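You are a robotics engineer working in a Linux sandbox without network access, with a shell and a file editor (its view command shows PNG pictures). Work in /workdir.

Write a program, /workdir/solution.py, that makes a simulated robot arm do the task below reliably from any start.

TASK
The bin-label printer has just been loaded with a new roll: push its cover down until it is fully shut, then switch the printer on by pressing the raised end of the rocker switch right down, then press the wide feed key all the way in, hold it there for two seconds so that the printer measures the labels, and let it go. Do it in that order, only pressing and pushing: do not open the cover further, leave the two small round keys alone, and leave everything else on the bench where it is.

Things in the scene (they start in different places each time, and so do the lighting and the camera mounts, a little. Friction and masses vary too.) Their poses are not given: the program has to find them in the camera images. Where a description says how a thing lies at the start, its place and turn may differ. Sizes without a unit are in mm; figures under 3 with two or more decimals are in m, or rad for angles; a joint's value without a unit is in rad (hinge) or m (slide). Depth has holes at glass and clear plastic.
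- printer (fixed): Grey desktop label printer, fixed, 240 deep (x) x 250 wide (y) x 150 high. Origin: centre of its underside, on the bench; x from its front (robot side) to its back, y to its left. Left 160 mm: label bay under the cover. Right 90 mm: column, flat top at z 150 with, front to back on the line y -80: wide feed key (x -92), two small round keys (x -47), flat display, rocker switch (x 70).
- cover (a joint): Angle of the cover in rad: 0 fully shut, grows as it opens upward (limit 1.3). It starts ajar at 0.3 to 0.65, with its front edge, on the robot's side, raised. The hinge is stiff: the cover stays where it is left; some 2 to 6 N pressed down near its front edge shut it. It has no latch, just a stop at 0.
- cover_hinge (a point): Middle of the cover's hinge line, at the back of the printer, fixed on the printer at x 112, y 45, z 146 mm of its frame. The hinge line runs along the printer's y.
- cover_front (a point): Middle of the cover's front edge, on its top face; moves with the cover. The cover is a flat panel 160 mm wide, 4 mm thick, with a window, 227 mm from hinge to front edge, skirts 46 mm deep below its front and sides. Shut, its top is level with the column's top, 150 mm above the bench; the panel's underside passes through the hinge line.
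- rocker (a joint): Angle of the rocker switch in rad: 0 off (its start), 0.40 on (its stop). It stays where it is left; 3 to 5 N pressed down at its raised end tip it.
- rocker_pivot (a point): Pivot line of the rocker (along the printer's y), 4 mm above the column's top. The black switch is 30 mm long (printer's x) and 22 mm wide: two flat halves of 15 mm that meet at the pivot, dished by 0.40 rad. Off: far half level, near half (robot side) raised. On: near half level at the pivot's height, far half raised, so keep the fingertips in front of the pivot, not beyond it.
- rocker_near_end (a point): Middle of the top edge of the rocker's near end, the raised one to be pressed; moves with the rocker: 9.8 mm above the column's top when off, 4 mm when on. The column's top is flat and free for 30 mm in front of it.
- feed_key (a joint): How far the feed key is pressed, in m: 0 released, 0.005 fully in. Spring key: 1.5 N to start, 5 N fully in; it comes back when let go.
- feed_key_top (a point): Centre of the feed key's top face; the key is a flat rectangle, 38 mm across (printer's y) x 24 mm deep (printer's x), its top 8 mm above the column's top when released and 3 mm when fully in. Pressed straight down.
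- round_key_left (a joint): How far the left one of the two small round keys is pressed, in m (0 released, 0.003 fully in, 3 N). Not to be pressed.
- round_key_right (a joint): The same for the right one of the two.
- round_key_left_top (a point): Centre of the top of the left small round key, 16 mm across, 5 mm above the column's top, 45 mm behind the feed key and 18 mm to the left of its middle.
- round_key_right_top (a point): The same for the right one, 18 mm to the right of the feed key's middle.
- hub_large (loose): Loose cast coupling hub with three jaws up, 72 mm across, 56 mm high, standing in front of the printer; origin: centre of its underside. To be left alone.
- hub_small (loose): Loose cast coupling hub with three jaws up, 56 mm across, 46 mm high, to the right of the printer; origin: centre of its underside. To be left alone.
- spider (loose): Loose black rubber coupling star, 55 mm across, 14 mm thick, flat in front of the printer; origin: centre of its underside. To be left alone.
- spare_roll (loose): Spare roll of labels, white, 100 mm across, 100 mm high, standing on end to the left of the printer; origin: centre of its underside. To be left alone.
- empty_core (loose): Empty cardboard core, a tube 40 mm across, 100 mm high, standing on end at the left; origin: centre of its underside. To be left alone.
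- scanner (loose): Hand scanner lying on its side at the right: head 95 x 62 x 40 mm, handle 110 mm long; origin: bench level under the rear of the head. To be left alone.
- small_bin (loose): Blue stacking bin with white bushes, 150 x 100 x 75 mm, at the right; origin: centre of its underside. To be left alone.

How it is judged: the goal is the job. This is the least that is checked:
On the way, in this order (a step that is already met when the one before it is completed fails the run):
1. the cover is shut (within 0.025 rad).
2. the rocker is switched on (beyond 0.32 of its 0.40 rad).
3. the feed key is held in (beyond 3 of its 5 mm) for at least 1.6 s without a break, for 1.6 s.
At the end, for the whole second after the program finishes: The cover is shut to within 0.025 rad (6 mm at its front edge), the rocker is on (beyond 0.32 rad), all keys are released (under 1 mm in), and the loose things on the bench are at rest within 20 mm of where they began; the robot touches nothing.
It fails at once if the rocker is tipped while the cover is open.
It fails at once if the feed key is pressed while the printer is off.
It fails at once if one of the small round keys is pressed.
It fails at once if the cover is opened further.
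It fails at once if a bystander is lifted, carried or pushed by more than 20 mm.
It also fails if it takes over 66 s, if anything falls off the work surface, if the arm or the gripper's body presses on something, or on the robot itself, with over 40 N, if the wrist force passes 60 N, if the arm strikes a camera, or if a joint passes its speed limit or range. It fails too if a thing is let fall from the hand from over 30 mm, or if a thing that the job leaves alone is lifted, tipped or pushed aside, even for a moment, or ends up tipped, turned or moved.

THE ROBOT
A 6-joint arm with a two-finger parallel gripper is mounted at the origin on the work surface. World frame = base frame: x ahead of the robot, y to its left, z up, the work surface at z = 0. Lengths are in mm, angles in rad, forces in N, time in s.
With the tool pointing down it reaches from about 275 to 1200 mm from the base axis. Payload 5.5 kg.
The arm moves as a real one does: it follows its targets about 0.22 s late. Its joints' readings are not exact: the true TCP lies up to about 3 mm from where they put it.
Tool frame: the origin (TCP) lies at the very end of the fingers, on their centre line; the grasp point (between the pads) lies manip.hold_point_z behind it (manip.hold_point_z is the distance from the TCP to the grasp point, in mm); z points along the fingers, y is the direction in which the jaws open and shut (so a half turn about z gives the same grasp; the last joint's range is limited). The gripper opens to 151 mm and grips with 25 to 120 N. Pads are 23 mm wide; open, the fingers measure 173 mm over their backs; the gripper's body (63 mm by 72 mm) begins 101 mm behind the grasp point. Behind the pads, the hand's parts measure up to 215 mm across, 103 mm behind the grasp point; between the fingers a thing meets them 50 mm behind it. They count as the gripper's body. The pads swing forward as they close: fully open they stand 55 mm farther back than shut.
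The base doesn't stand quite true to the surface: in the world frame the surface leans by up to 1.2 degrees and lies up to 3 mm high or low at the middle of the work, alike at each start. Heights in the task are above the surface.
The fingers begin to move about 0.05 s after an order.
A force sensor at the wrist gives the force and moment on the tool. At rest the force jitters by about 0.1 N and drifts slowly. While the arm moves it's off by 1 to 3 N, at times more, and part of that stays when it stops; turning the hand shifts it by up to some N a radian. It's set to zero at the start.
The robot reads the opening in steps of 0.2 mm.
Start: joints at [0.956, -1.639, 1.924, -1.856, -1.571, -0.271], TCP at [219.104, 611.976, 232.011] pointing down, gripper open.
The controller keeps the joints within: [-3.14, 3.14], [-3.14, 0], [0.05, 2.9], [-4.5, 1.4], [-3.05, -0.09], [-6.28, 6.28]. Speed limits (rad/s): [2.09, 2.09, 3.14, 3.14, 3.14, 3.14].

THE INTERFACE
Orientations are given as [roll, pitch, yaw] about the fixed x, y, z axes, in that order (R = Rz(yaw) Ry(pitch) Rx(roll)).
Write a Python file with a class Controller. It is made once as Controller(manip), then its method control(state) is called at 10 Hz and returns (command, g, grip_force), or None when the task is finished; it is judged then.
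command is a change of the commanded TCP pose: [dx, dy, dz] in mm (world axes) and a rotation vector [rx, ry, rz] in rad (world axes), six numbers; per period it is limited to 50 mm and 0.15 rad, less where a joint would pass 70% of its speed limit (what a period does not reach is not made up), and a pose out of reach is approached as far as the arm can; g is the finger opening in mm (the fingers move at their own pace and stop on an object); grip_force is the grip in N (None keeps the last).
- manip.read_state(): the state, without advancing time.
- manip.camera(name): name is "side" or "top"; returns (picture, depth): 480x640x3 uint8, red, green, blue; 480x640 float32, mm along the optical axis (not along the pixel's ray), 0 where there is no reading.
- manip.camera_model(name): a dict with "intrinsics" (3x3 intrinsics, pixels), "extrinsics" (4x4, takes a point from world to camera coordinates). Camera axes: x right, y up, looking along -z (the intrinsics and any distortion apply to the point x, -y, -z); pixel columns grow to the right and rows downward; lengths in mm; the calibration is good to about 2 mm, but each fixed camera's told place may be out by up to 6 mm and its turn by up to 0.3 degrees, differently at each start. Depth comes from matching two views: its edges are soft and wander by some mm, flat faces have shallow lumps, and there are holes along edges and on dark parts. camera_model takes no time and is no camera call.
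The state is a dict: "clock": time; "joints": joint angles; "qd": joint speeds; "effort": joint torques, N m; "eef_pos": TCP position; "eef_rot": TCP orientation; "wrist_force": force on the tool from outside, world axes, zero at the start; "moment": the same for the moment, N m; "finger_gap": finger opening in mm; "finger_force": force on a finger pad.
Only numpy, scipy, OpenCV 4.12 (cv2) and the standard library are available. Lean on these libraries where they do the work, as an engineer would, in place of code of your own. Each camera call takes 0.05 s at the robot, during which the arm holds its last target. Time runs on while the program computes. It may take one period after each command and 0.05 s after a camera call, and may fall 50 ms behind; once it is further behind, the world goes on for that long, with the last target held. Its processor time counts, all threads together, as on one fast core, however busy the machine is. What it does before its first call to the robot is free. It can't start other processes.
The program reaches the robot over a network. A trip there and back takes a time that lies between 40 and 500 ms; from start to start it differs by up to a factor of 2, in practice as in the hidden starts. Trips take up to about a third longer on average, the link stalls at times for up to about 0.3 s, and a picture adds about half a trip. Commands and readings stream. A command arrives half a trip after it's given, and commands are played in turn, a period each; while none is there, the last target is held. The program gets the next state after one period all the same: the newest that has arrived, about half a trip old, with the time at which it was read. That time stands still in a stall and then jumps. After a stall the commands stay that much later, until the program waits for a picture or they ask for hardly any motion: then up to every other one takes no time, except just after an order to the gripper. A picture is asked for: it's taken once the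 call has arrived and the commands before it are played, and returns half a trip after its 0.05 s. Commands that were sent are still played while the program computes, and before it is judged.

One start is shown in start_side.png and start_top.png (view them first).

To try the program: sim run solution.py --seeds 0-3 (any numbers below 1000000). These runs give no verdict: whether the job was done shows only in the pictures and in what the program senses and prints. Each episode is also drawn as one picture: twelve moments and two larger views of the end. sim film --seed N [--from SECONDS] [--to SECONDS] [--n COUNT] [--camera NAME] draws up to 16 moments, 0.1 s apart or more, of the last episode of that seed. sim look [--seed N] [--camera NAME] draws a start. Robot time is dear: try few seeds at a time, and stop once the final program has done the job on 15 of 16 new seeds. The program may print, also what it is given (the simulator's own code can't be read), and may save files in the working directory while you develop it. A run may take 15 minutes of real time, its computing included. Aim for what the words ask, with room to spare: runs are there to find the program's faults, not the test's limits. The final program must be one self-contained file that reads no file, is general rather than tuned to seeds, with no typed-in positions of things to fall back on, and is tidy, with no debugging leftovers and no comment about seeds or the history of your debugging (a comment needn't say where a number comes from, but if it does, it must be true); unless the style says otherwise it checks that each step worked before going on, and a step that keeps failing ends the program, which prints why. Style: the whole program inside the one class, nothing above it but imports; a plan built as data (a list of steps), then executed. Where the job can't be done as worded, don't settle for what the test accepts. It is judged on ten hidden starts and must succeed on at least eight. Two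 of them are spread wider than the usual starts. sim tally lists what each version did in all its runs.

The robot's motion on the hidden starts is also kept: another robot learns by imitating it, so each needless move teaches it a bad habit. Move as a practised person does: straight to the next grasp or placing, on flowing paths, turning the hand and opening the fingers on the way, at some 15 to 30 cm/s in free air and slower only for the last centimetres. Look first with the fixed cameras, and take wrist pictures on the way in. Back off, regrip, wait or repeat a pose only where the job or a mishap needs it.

View /workdir/start_side.png

View /workdir/start_top.png

```bash
cd /workdir; ls -la; sim --help; sim run --help; sim look --help; sim film --help; nproc; python3 -c "import matplotlib; print('mpl')"
```

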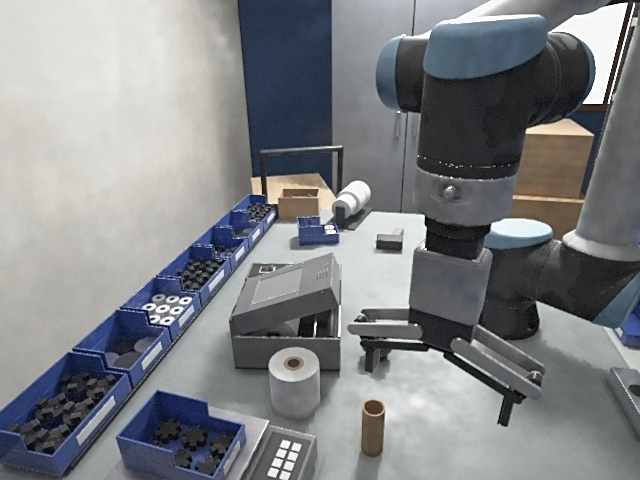

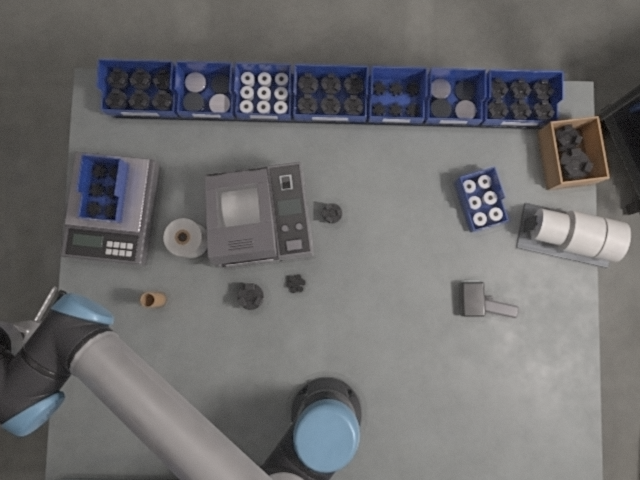

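```text
total 820
drwxr-xr-x  3 agent agent   4096 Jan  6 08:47 .
drwxr-xr-x 23 root  root    4096 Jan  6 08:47 ..
drwxr-xr-x  2 agent agent   4096 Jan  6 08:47 pics
-rw-r--r--  1 agent agent 443683 Jan  1  1970 start_side.png
-rw-r--r--  1 agent agent 378276 Jan  1  1970 start_top.png
usage: sim [-h] {run,look,film,tally} ...

positional arguments:
  {run,look,film,tally}

options:
  -h, --help            show this help message and exit
usage: sim run [-h] [--seeds SEEDS] [--film] program

positional arguments:
  program

options:
  -h, --help     show this help message and exit
  --seeds SEEDS
  --film
usage: sim look [-h] [--seed SEED] [--camera CAMERA]

options:
  -h, --help       show this help message and exit
  --seed SEED
  --camera CAMERA
usage: sim film [-h] [--seed SEED] [--from START] [--to STOP] [--n N]
                [--camera CAMERA]

options:
  -h, --help       show this help message and exit
  --seed SEED
  --from START
  --to STOP
  --n N
  --camera CAMERA
4
Traceback (most recent call last):
  File "<string>", line 1, in <module>
    import matplotlib; print('mpl')
    ^^^^^^^^^^^^^^^^^
ModuleNotFoundError: No module named 'matplotlib'
```

```bash
cd /workdir; mkdir -p data; cat > probe.py <<'E'
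import numpy as np, pickle, os, time
class Controller:
    def __init__(s, manip):
        s.m=manip
    def control(s, st):
        m=s.m
        d={'st':st,'hold':m.hold_point_z}
        for n in('top','side'):
            d[n]=[m.camera(n) for _ in range(2)]; d[n+'_m']=m.camera_model(n)
        print(st, m.hold_point_z, d['top_m'], d['side_m'], m.read_state()['clock'], [a for a in dir(m) if not a.startswith('_')])
        pickle.dump(d,open('data/p%d.pkl'%(time.time()*1000),'wb'))
        return None
E
time sim run probe.py --seeds 0-7; ls -la data pics
```

```text
seed 0: ran (2.19 s)
  peaks (forces smoothed over 0.04 s; joint_speed as a share of its limit): {'wrist_N': 0.03, 'joint_speed': 0.0}
  printed:
    {'clock': 0.0, 'joints': array([ 0.9559929 , -1.63870372,  1.92421376, -1.85629746, -1.57080085,
           -0.27101881]), 'qd': array([ 0.00016292, -0.00060843, -0.00167731,  0.00061392, -0.00165786,
            0.00023335]), 'effort': array([ 1.83739773e-01, -3.98345673e+01, -4.72532075e+01, -4.54929371e+00,
            5.91890144e-03,  2.79777268e-03]), 'eef_pos': array([219.10367284, 611.96663199, 232.0037057 ]), 'eef_rot': array([3.14159068e+00, 9.79621496e-06, 1.22701172e+00]), 'wrist_force': array([0., 0., 0.]), 'moment': array([-6.73817462e-05, -9.48082696e-04,  5.73505083e-04]), 'finger_force': 0.0, 'finger_gap': 150.72} 18.0 {'intrinsics': array([[572.74864621,   0.        , 326.94349092],
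           [  0.        , 572.74864621, 231.80983761],
           [  0.        ,   0.        ,   1.        ]]), 'extrinsics': array([[-7.34687472e-03, -9.99953995e-01,  6.16699267e-03,
            -5.31326688e+00],
           [ 9.91570815e-01, -6.48721530e-03,  1.29403382e-01,
            -5.12197913e+02],
           [-1.29357422e-01,  7.06572038e-03,  9.91572858e-01,
            -1.53705855e+03],
           [ 0.00000000e+00,  0.00000000e+00,  0.00000000e+00,
             1.00000000e+00]])} {'intrinsics': array([[419.29894558,   0.        , 317.19746049],
           [  0.        , 419.29894558, 241.21472891],
           [  0.        ,   0.        ,   1.        ]]), 'extrinsics': array([[-9.70867151e-01, -2.39139851e-01,  1.51362717e-02,
             4.76712844e+02],
           [ 1.07562583e-01, -3.78497050e-01,  9.19331428e-01,
            -2.15725358e+02],
           [-2.14119746e-01,  8.94176781e-01,  3.93192853e-01,
            -1.10549347e+03],
           [ 0.00000000e+00,  0.00000000e+00,  0.00000000e+00,
             1.00000000e+00]])} 0.8333 ['Unreachable', 'camera', 'camera_model', 'hold_point_z', 'read_state']
seed 1: ran (1.97 s)
  peaks (forces smoothed over 0.04 s; joint_speed as a share of its limit): {'wrist_N': 0.03, 'joint_speed': 0.0}
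  printed:
    {'clock': 0.0, 'joints': array([ 0.95600163, -1.63869572,  1.92420159, -1.85630614, -1.57079839,
           -0.27099573]), 'qd': array([-0.00049491, -0.0001447 , -0.00153701,  0.00097024,  0.0001727 ,
            0.00106339]), 'effort': array([ 1.85287925e-01, -3.98439290e+01, -4.72496741e+01, -4.54823349e+00,
            1.38079391e-02,  6.59032149e-03]), 'eef_pos': array([219.10370063, 611.97785426, 232.00786704]), 'eef_rot': array([ 3.14158961e+00, -3.25206817e-06,  1.22699736e+00]), 'wrist_force': array([0., 0., 0.]), 'moment': array([0.01098882, 0.00732546, 0.00414071]), 'finger_force': 0.0, 'finger_gap': 150.72} 18.0 {'intrinsics': array([[572.74864621,   0.        , 326.94349092],
           [  0.        , 572.74864621, 231.80983761],
           [  0.        ,   0.        ,   1.        ]]), 'extrinsics': array([[-2.03610761e-02, -9.99791043e-01,  1.81599340e-03,
             1.55731209e+01],
           [ 9.90571204e-01, -1.99271164e-02,  1.35541877e-01,
            -5.06035217e+02],
           [-1.35477367e-01,  4.55864924e-03,  9.90769954e-01,
            -1.55782356e+03],
           [ 0.00000000e+00,  0.00000000e+00,  0.00000000e+00,
             1.00000000e+00]])} {'intrinsics': array([[419.29894558,   0.        , 317.19746049],
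           [  0.        , 419.29894558, 241.21472891],
           [  0.        ,   0.        ,   1.        ]]), 'extrinsics': array([[-9.75403635e-01, -2.19197193e-01, -2.32452137e-02,
             4.84262507e+02],
           [ 6.71133138e-02, -3.95774581e-01,  9.15892070e-01,
            -1.94077012e+02],
           [-2.09960836e-01,  8.91804391e-01,  4.00751015e-01,
            -1.12834570e+03],
           [ 0.00000000e+00,  0.00000000e+00,  0.00000000e+00,
             1.00000000e+00]])} 0.6167 ['Unreachable', 'camera', 'camera_model', 'hold_point_z', 'read_state']
seed 2: ran (1.97 s)
  peaks (forces smoothed over 0.04 s; joint_speed as a share of its limit): {'wrist_N': 0.03, 'joint_speed': 0.0}
  printed:
    {'clock': 0.0, 'joints': array([ 0.95601337, -1.63869542,  1.9242072 , -1.85629827, -1.57080788,
           -0.27098873]), 'qd': array([-0.00061354, -0.00073863, -0.00011973,  0.00135306, -0.00028824,
           -0.00046614]), 'effort': array([ 1.83765419e-01, -3.98502220e+01, -4.72534865e+01, -4.54943603e+00,
            6.56669726e-03, -5.20047156e-03]), 'eef_pos': array([219.09599242, 611.97311042, 232.00298721]), 'eef_rot': array([3.14158416e+00, 1.25687317e-05, 1.22700211e+00]), 'wrist_force': array([0., 0., 0.]), 'moment': array([-0.00016869,  0.00159644,  0.00120386]), 'finger_force': 0.0, 'finger_gap': 150.72} 18.0 {'intrinsics': array([[572.74864621,   0.        , 326.94349092],
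           [  0.        , 572.74864621, 231.80983761],
           [  0.        ,   0.        ,   1.        ]]), 'extrinsics': array([[ 1.19975902e-02, -9.99566524e-01,  2.68853663e-02,
            -1.80597126e+01],
           [ 9.91055145e-01,  1.54607486e-02,  1.32554386e-01,
            -5.14106536e+02],
           [-1.32912595e-01,  2.50545474e-02,  9.90811037e-01,
            -1.56459021e+03],
           [ 0.00000000e+00,  0.00000000e+00,  0.00000000e+00,
             1.00000000e+00]])} {'intrinsics': array([[419.29894558,   0.        , 317.19746049],
           [  0.        , 419.29894558, 241.21472891],
           [  0.        ,   0.        ,   1.        ]]), 'extrinsics': array([[-9.70603199e-01, -2.40677192e-01,  1.97977674e-03,
             4.86918913e+02],
           [ 1.00470266e-01, -3.97674519e-01,  9.12009157e-01,
            -2.16558157e+02],
           [-2.18712496e-01,  8.85397914e-01,  4.10165062e-01,
            -1.13815242e+03],
           [ 0.00000000e+00,  0.00000000e+00,  0.00000000e+00,
             1.00000000e+00]])} 0.6333 ['Unreachable', 'camera', 'camera_model', 'hold_point_z', 'read_state']
seed 3: ran (2.16 s)
  peaks (forces smoothed over 0.04 s; joint_speed as a share of its limit): {'wrist_N': 0.03, 'joint_speed': 0.0}
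  printed:
    {'clock': 0.0, 'joints': array([ 0.95600491, -1.63869699,  1.92419849, -1.85629926, -1.57078664,
           -0.27100033]), 'qd': array([-0.00077021,  0.00016291, -0.00062056,  0.00154243, -0.00105258,
           -0.00024274]), 'effort': array([ 1.77790183e-01, -3.98607949e+01, -4.72550949e+01, -4.54142660e+00,
            9.93558874e-03, -1.08169106e-03]), 'eef_pos': array([219.09723657, 611.98040248, 232.00991026]), 'eef_rot': array([-3.14158371e+00, -3.98163303e-06,  1.22700524e+00]), 'wrist_force': array([0., 0., 0.]), 'moment': array([-0.00865089,  0.00135497,  0.00659479]), 'finger_force': 0.0, 'finger_gap': 150.72} 18.0 {'intrinsics': array([[572.74864621,   0.        , 326.94349092],
           [  0.        , 572.74864621, 231.80983761],
           [  0.        ,   0.        ,   1.        ]]), 'extrinsics': array([[ 2.33200382e-02, -9.99728050e-01,  5.25300504e-05,
             5.63730962e+00],
           [ 9.93793315e-01,  2.31873191e-02,  1.08798873e-01,
            -4.90200832e+02],
           [-1.08770503e-01, -2.48498985e-03,  9.94063782e-01,
            -1.57367911e+03],
           [ 0.00000000e+00,  0.00000000e+00,  0.00000000e+00,
             1.00000000e+00]])} {'intrinsics': array([[419.29894558,   0.        , 317.19746049],
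           [  0.        , 419.29894558, 241.21472891],
           [  0.        ,   0.        ,   1.        ]]), 'extrinsics': array([[-9.72434452e-01, -2.33081531e-01,  6.65098106e-03,
             4.61894236e+02],
           [ 9.19198150e-02, -3.56971070e-01,  9.29581843e-01,
            -2.30277805e+02],
           [-2.14294152e-01,  9.04568767e-01,  3.68555779e-01,
            -1.12678781e+03],
           [ 0.00000000e+00,  0.00000000e+00,  0.00000000e+00,
             1.00000000e+00]])} 0.7917 ['Unreachable', 'camera', 'camera_model', 'hold_point_z', 'read_state']
seed 4: ran (2.07 s)
  peaks (forces smoothed over 0.04 s; joint_speed as a share of its limit): {'wrist_N': 0.03, 'joint_speed': 0.0}
  printed:
    {'clock': 0.0, 'joints': array([ 0.95600369, -1.63869535,  1.92420474, -1.85629227, -1.57079657,
           -0.27100092]), 'qd': array([-4.16744859e-04, -8.71264012e-05, -9.95249217e-04,  5.85209329e-04,
           -1.30372116e-03,  4.59637754e-04]), 'effort': array([ 1.82520377e-01, -3.98557612e+01, -4.72551268e+01, -4.54660491e+00,
            1.82059913e-04, -3.96460203e-03]), 'eef_pos': array([219.097641  , 611.97276655, 232.00386924]), 'eef_rot': array([-3.14158928e+00,  1.30181930e-05,  1.22700461e+00]), 'wrist_force': array([0., 0., 0.]), 'moment': array([ 0.0015346 , -0.00287021,  0.01343119]), 'finger_force': 0.0, 'finger_gap': 150.72} 18.0 {'intrinsics': array([[572.74864621,   0.        , 326.94349092],
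           [  0.        , 572.74864621, 231.80983761],
           [  0.        ,   0.        ,   1.        ]]), 'extrinsics': array([[ 1.32659984e-02, -9.99879220e-01, -8.09680918e-03,
             9.43924217e+00],
           [ 9.90117521e-01,  1.20050178e-02,  1.39725355e-01,
            -5.15579449e+02],
           [-1.39611277e-01, -9.87038896e-03,  9.90157193e-01,
            -1.55635063e+03],
           [ 0.00000000e+00,  0.00000000e+00,  0.00000000e+00,
             1.00000000e+00]])} {'intrinsics': array([[419.29894558,   0.        , 317.19746049],
           [  0.        , 419.29894558, 241.21472891],
           [  0.        ,   0.        ,   1.        ]]), 'extrinsics': array([[-9.80016103e-01, -1.98880003e-01,  3.89650142e-03,
             4.56234184e+02],
           [ 8.52642957e-02, -4.02295863e-01,  9.11530602e-01,
            -2.14922743e+02],
           [-1.79717663e-01,  8.93646901e-01,  4.11213787e-01,
            -1.12251523e+03],
           [ 0.00000000e+00,  0.00000000e+00,  0.00000000e+00,
             1.00000000e+00]])} 0.7083 ['Unreachable', 'camera', 'camera_model', 'hold_point_z', 'read_state']
seed 5: ran (2.41 s)
  peaks (forces smoothed over 0.04 s; joint_speed as a share of its limit): {'wrist_N': 0.03, 'joint_speed': 0.0}
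  printed:
    {'clock': 0.0, 'joints': array([ 0.95600557, -1.63870461,  1.92420247, -1.85631257, -1.57079491,
           -0.27101189]), 'qd': array([-5.42826881e-05,  6.91577713e-04, -1.18844707e-03,  1.60776414e-04,
           -5.71466842e-04,  2.18395217e-04]), 'effort': array([ 1.83226542e-01, -3.98688458e+01, -4.72622775e+01, -4.54331441e+00,
           -1.73405308e-03,  3.26582745e-03]), 'eef_pos': array([219.10109027, 611.98084505, 232.01361567]), 'eef_rot': array([ 3.14158910e+00, -1.80884538e-05,  1.22701746e+00]), 'wrist_force': array([0., 0., 0.]), 'moment': array([-0.01292605, -0.00454623, -0.00110277]), 'finger_force': 0.0, 'finger_gap': 150.72} 18.0 {'intrinsics': array([[572.74864621,   0.        , 326.94349092],
           [  0.        , 572.74864621, 231.80983761],
           [  0.        ,   0.        ,   1.        ]]), 'extrinsics': array([[-1.61420024e-02, -9.99708084e-01,  1.79772543e-02,
            -1.41232533e-01],
           [ 9.92025005e-01, -1.37649661e-02,  1.25287327e-01,
            -5.00282008e+02],
           [-1.25003297e-01,  1.98562741e-02,  9.91957612e-01,
            -1.55154905e+03],
           [ 0.00000000e+00,  0.00000000e+00,  0.00000000e+00,
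             1.00000000e+00]])} {'intrinsics': array([[419.29894558,   0.        , 317.19746049],
           [  0.        , 419.29894558, 241.21472891],
           [  0.        ,   0.        ,   1.        ]]), 'extrinsics': array([[-9.73536456e-01, -2.26774550e-01, -2.82855618e-02,
             4.77193873e+02],
           [ 6.22837439e-02, -3.82371633e-01,  9.21907083e-01,
            -2.14102389e+02],
           [-2.19880661e-01,  8.95748423e-01,  3.86377092e-01,
            -1.12388718e+03],
           [ 0.00000000e+00,  0.00000000e+00,  0.00000000e+00,
             1.00000000e+00]])} 1.0333 ['Unreachable', 'camera', 'camera_model', 'hold_point_z', 'read_state']
seed 6: ran (2.21 s)
  peaks (forces smoothed over 0.04 s; joint_speed as a share of its limit): {'wrist_N': 0.03, 'joint_speed': 0.0}
  printed:
    {'clock': 0.0, 'joints': array([ 0.95599212, -1.63870604,  1.92420216, -1.85630301, -1.57081078,
           -0.27099024]), 'qd': array([-0.00082704,  0.00050778, -0.00065459,  0.0005101 , -0.00116942,
            0.00053061]), 'effort': array([ 1.80300409e-01, -3.98565148e+01, -4.72539589e+01, -4.53991462e+00,
            1.33991335e-02,  3.13445042e-03]), 'eef_pos': array([219.1123582 , 611.97120041, 232.01357617]), 'eef_rot': array([ 3.14157590e+00, -6.31043650e-06,  1.22698236e+00]), 'wrist_force': array([0., 0., 0.]), 'moment': array([ 0.00159878, -0.00865032,  0.00596471]), 'finger_force': 0.0, 'finger_gap': 150.72} 18.0 {'intrinsics': array([[572.74864621,   0.        , 326.94349092],
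           [  0.        , 572.74864621, 231.80983761],
           [  0.        ,   0.        ,   1.        ]]), 'extrinsics': array([[ 1.04371745e-02, -9.99925146e-01,  6.38502323e-03,
            -1.58381616e+01],
           [ 9.93136692e-01,  1.11097846e-02,  1.16430597e-01,
            -5.13715283e+02],
           [-1.16492818e-01,  5.12599440e-03,  9.93178306e-01,
            -1.55502294e+03],
           [ 0.00000000e+00,  0.00000000e+00,  0.00000000e+00,
             1.00000000e+00]])} {'intrinsics': array([[419.29894558,   0.        , 317.19746049],
           [  0.        , 419.29894558, 241.21472891],
           [  0.        ,   0.        ,   1.        ]]), 'extrinsics': array([[-9.75086612e-01, -2.21014171e-01,  1.89429546e-02,
             4.57221996e+02],
           [ 1.01289929e-01, -3.67645912e-01,  9.24433250e-01,
            -2.40153359e+02],
           [-1.97348548e-01,  9.03321216e-01,  3.80873117e-01,
            -1.11832987e+03],
           [ 0.00000000e+00,  0.00000000e+00,  0.00000000e+00,
             1.00000000e+00]])} 0.85 ['Unreachable', 'camera', 'camera_model', 'hold_point_z', 'read_state']
seed 7: ran (2.12 s)
  peaks (forces smoothed over 0.04 s; joint_speed as a share of its limit): {'wrist_N': 0.03, 'joint_speed': 0.0}
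  printed:
    {'clock': 0.0, 'joints': array([ 0.95599532, -1.63869506,  1.9242003 , -1.85631592, -1.5707965 ,
           -0.27100906]), 'qd': array([-6.92116927e-04, -2.76456266e-04, -6.74404888e-04,  1.09550571e-03,
           -7.58549807e-05, -3.16529319e-04]), 'effort': array([ 1.82335000e-01, -3.98484656e+01, -4.72597454e+01, -4.53310618e+00,
            1.09639100e-03, -9.98623945e-03]), 'eef_pos': array([219.10963899, 611.98072084, 232.00948894]), 'eef_rot': array([ 3.14158865e+00, -1.37858172e-05,  1.22700438e+00]), 'wrist_force': array([0., 0., 0.]), 'moment': array([ 0.01019375, -0.00355311, -0.00941193]), 'finger_force': 0.0, 'finger_gap': 150.72} 18.0 {'intrinsics': array([[572.74864621,   0.        , 326.94349092],
           [  0.        , 572.74864621, 231.80983761],
           [  0.        ,   0.        ,   1.        ]]), 'extrinsics': array([[ 2.87793548e-02, -9.99574563e-01, -4.73733306e-03,
             2.86205438e+00],
           [ 9.89608966e-01,  2.78238630e-02,  1.41067103e-01,
            -5.11760309e+02],
           [-1.40875277e-01, -8.74792748e-03,  9.89988702e-01,
            -1.53799722e+03],
           [ 0.00000000e+00,  0.00000000e+00,  0.00000000e+00,
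             1.00000000e+00]])} {'intrinsics': array([[419.29894558,   0.        , 317.19746049],
           [  0.        , 419.29894558, 241.21472891],
           [  0.        ,   0.        ,   1.        ]]), 'extrinsics': array([[-9.74012150e-01, -2.24666916e-01, -2.87247159e-02,
             4.72609167e+02],
           [ 6.90712303e-02, -4.15413717e-01,  9.07006400e-01,
            -1.78816553e+02],
           [-2.15706971e-01,  8.81451201e-01,  4.20136028e-01,
            -1.11794590e+03],
           [ 0.00000000e+00,  0.00000000e+00,  0.00000000e+00,
             1.00000000e+00]])} 0.7667 ['Unreachable', 'camera', 'camera_model', 'hold_point_z', 'read_state']
8 run
data:
total 67240
drwxr-xr-x 2 agent agent    4096 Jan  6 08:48 .
drwxr-xr-x 4 agent agent    4096 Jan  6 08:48 ..
-rw-r--r-- 1 agent agent 8603384 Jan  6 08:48 p1799225311944.pkl
-rw-r--r-- 1 agent agent 8603384 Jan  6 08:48 p1799225311948.pkl
-rw-r--r-- 1 agent agent 8603384 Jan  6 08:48 p1799225312022.pkl
-rw-r--r-- 1 agent agent 8603384 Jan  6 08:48 p1799225312036.pkl
-rw-r--r-- 1 agent agent 8603384 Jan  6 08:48 p1799225316326.pkl
-rw-r--r-- 1 agent agent 8603384 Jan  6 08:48 p1799225316760.pkl
-rw-r--r-- 1 agent agent 8603384 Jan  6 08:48 p1799225316799.pkl
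-rw-r--r-- 1 agent agent 8603384 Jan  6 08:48 p1799225316816.pkl

pics:
total 8
drwxr-xr-x 2 agent agent 4096 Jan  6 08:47 .
drwxr-xr-x 4 agent agent 4096 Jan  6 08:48 ..

real	0m9.759s
user	0m0.020s
sys	0m0.008s
```

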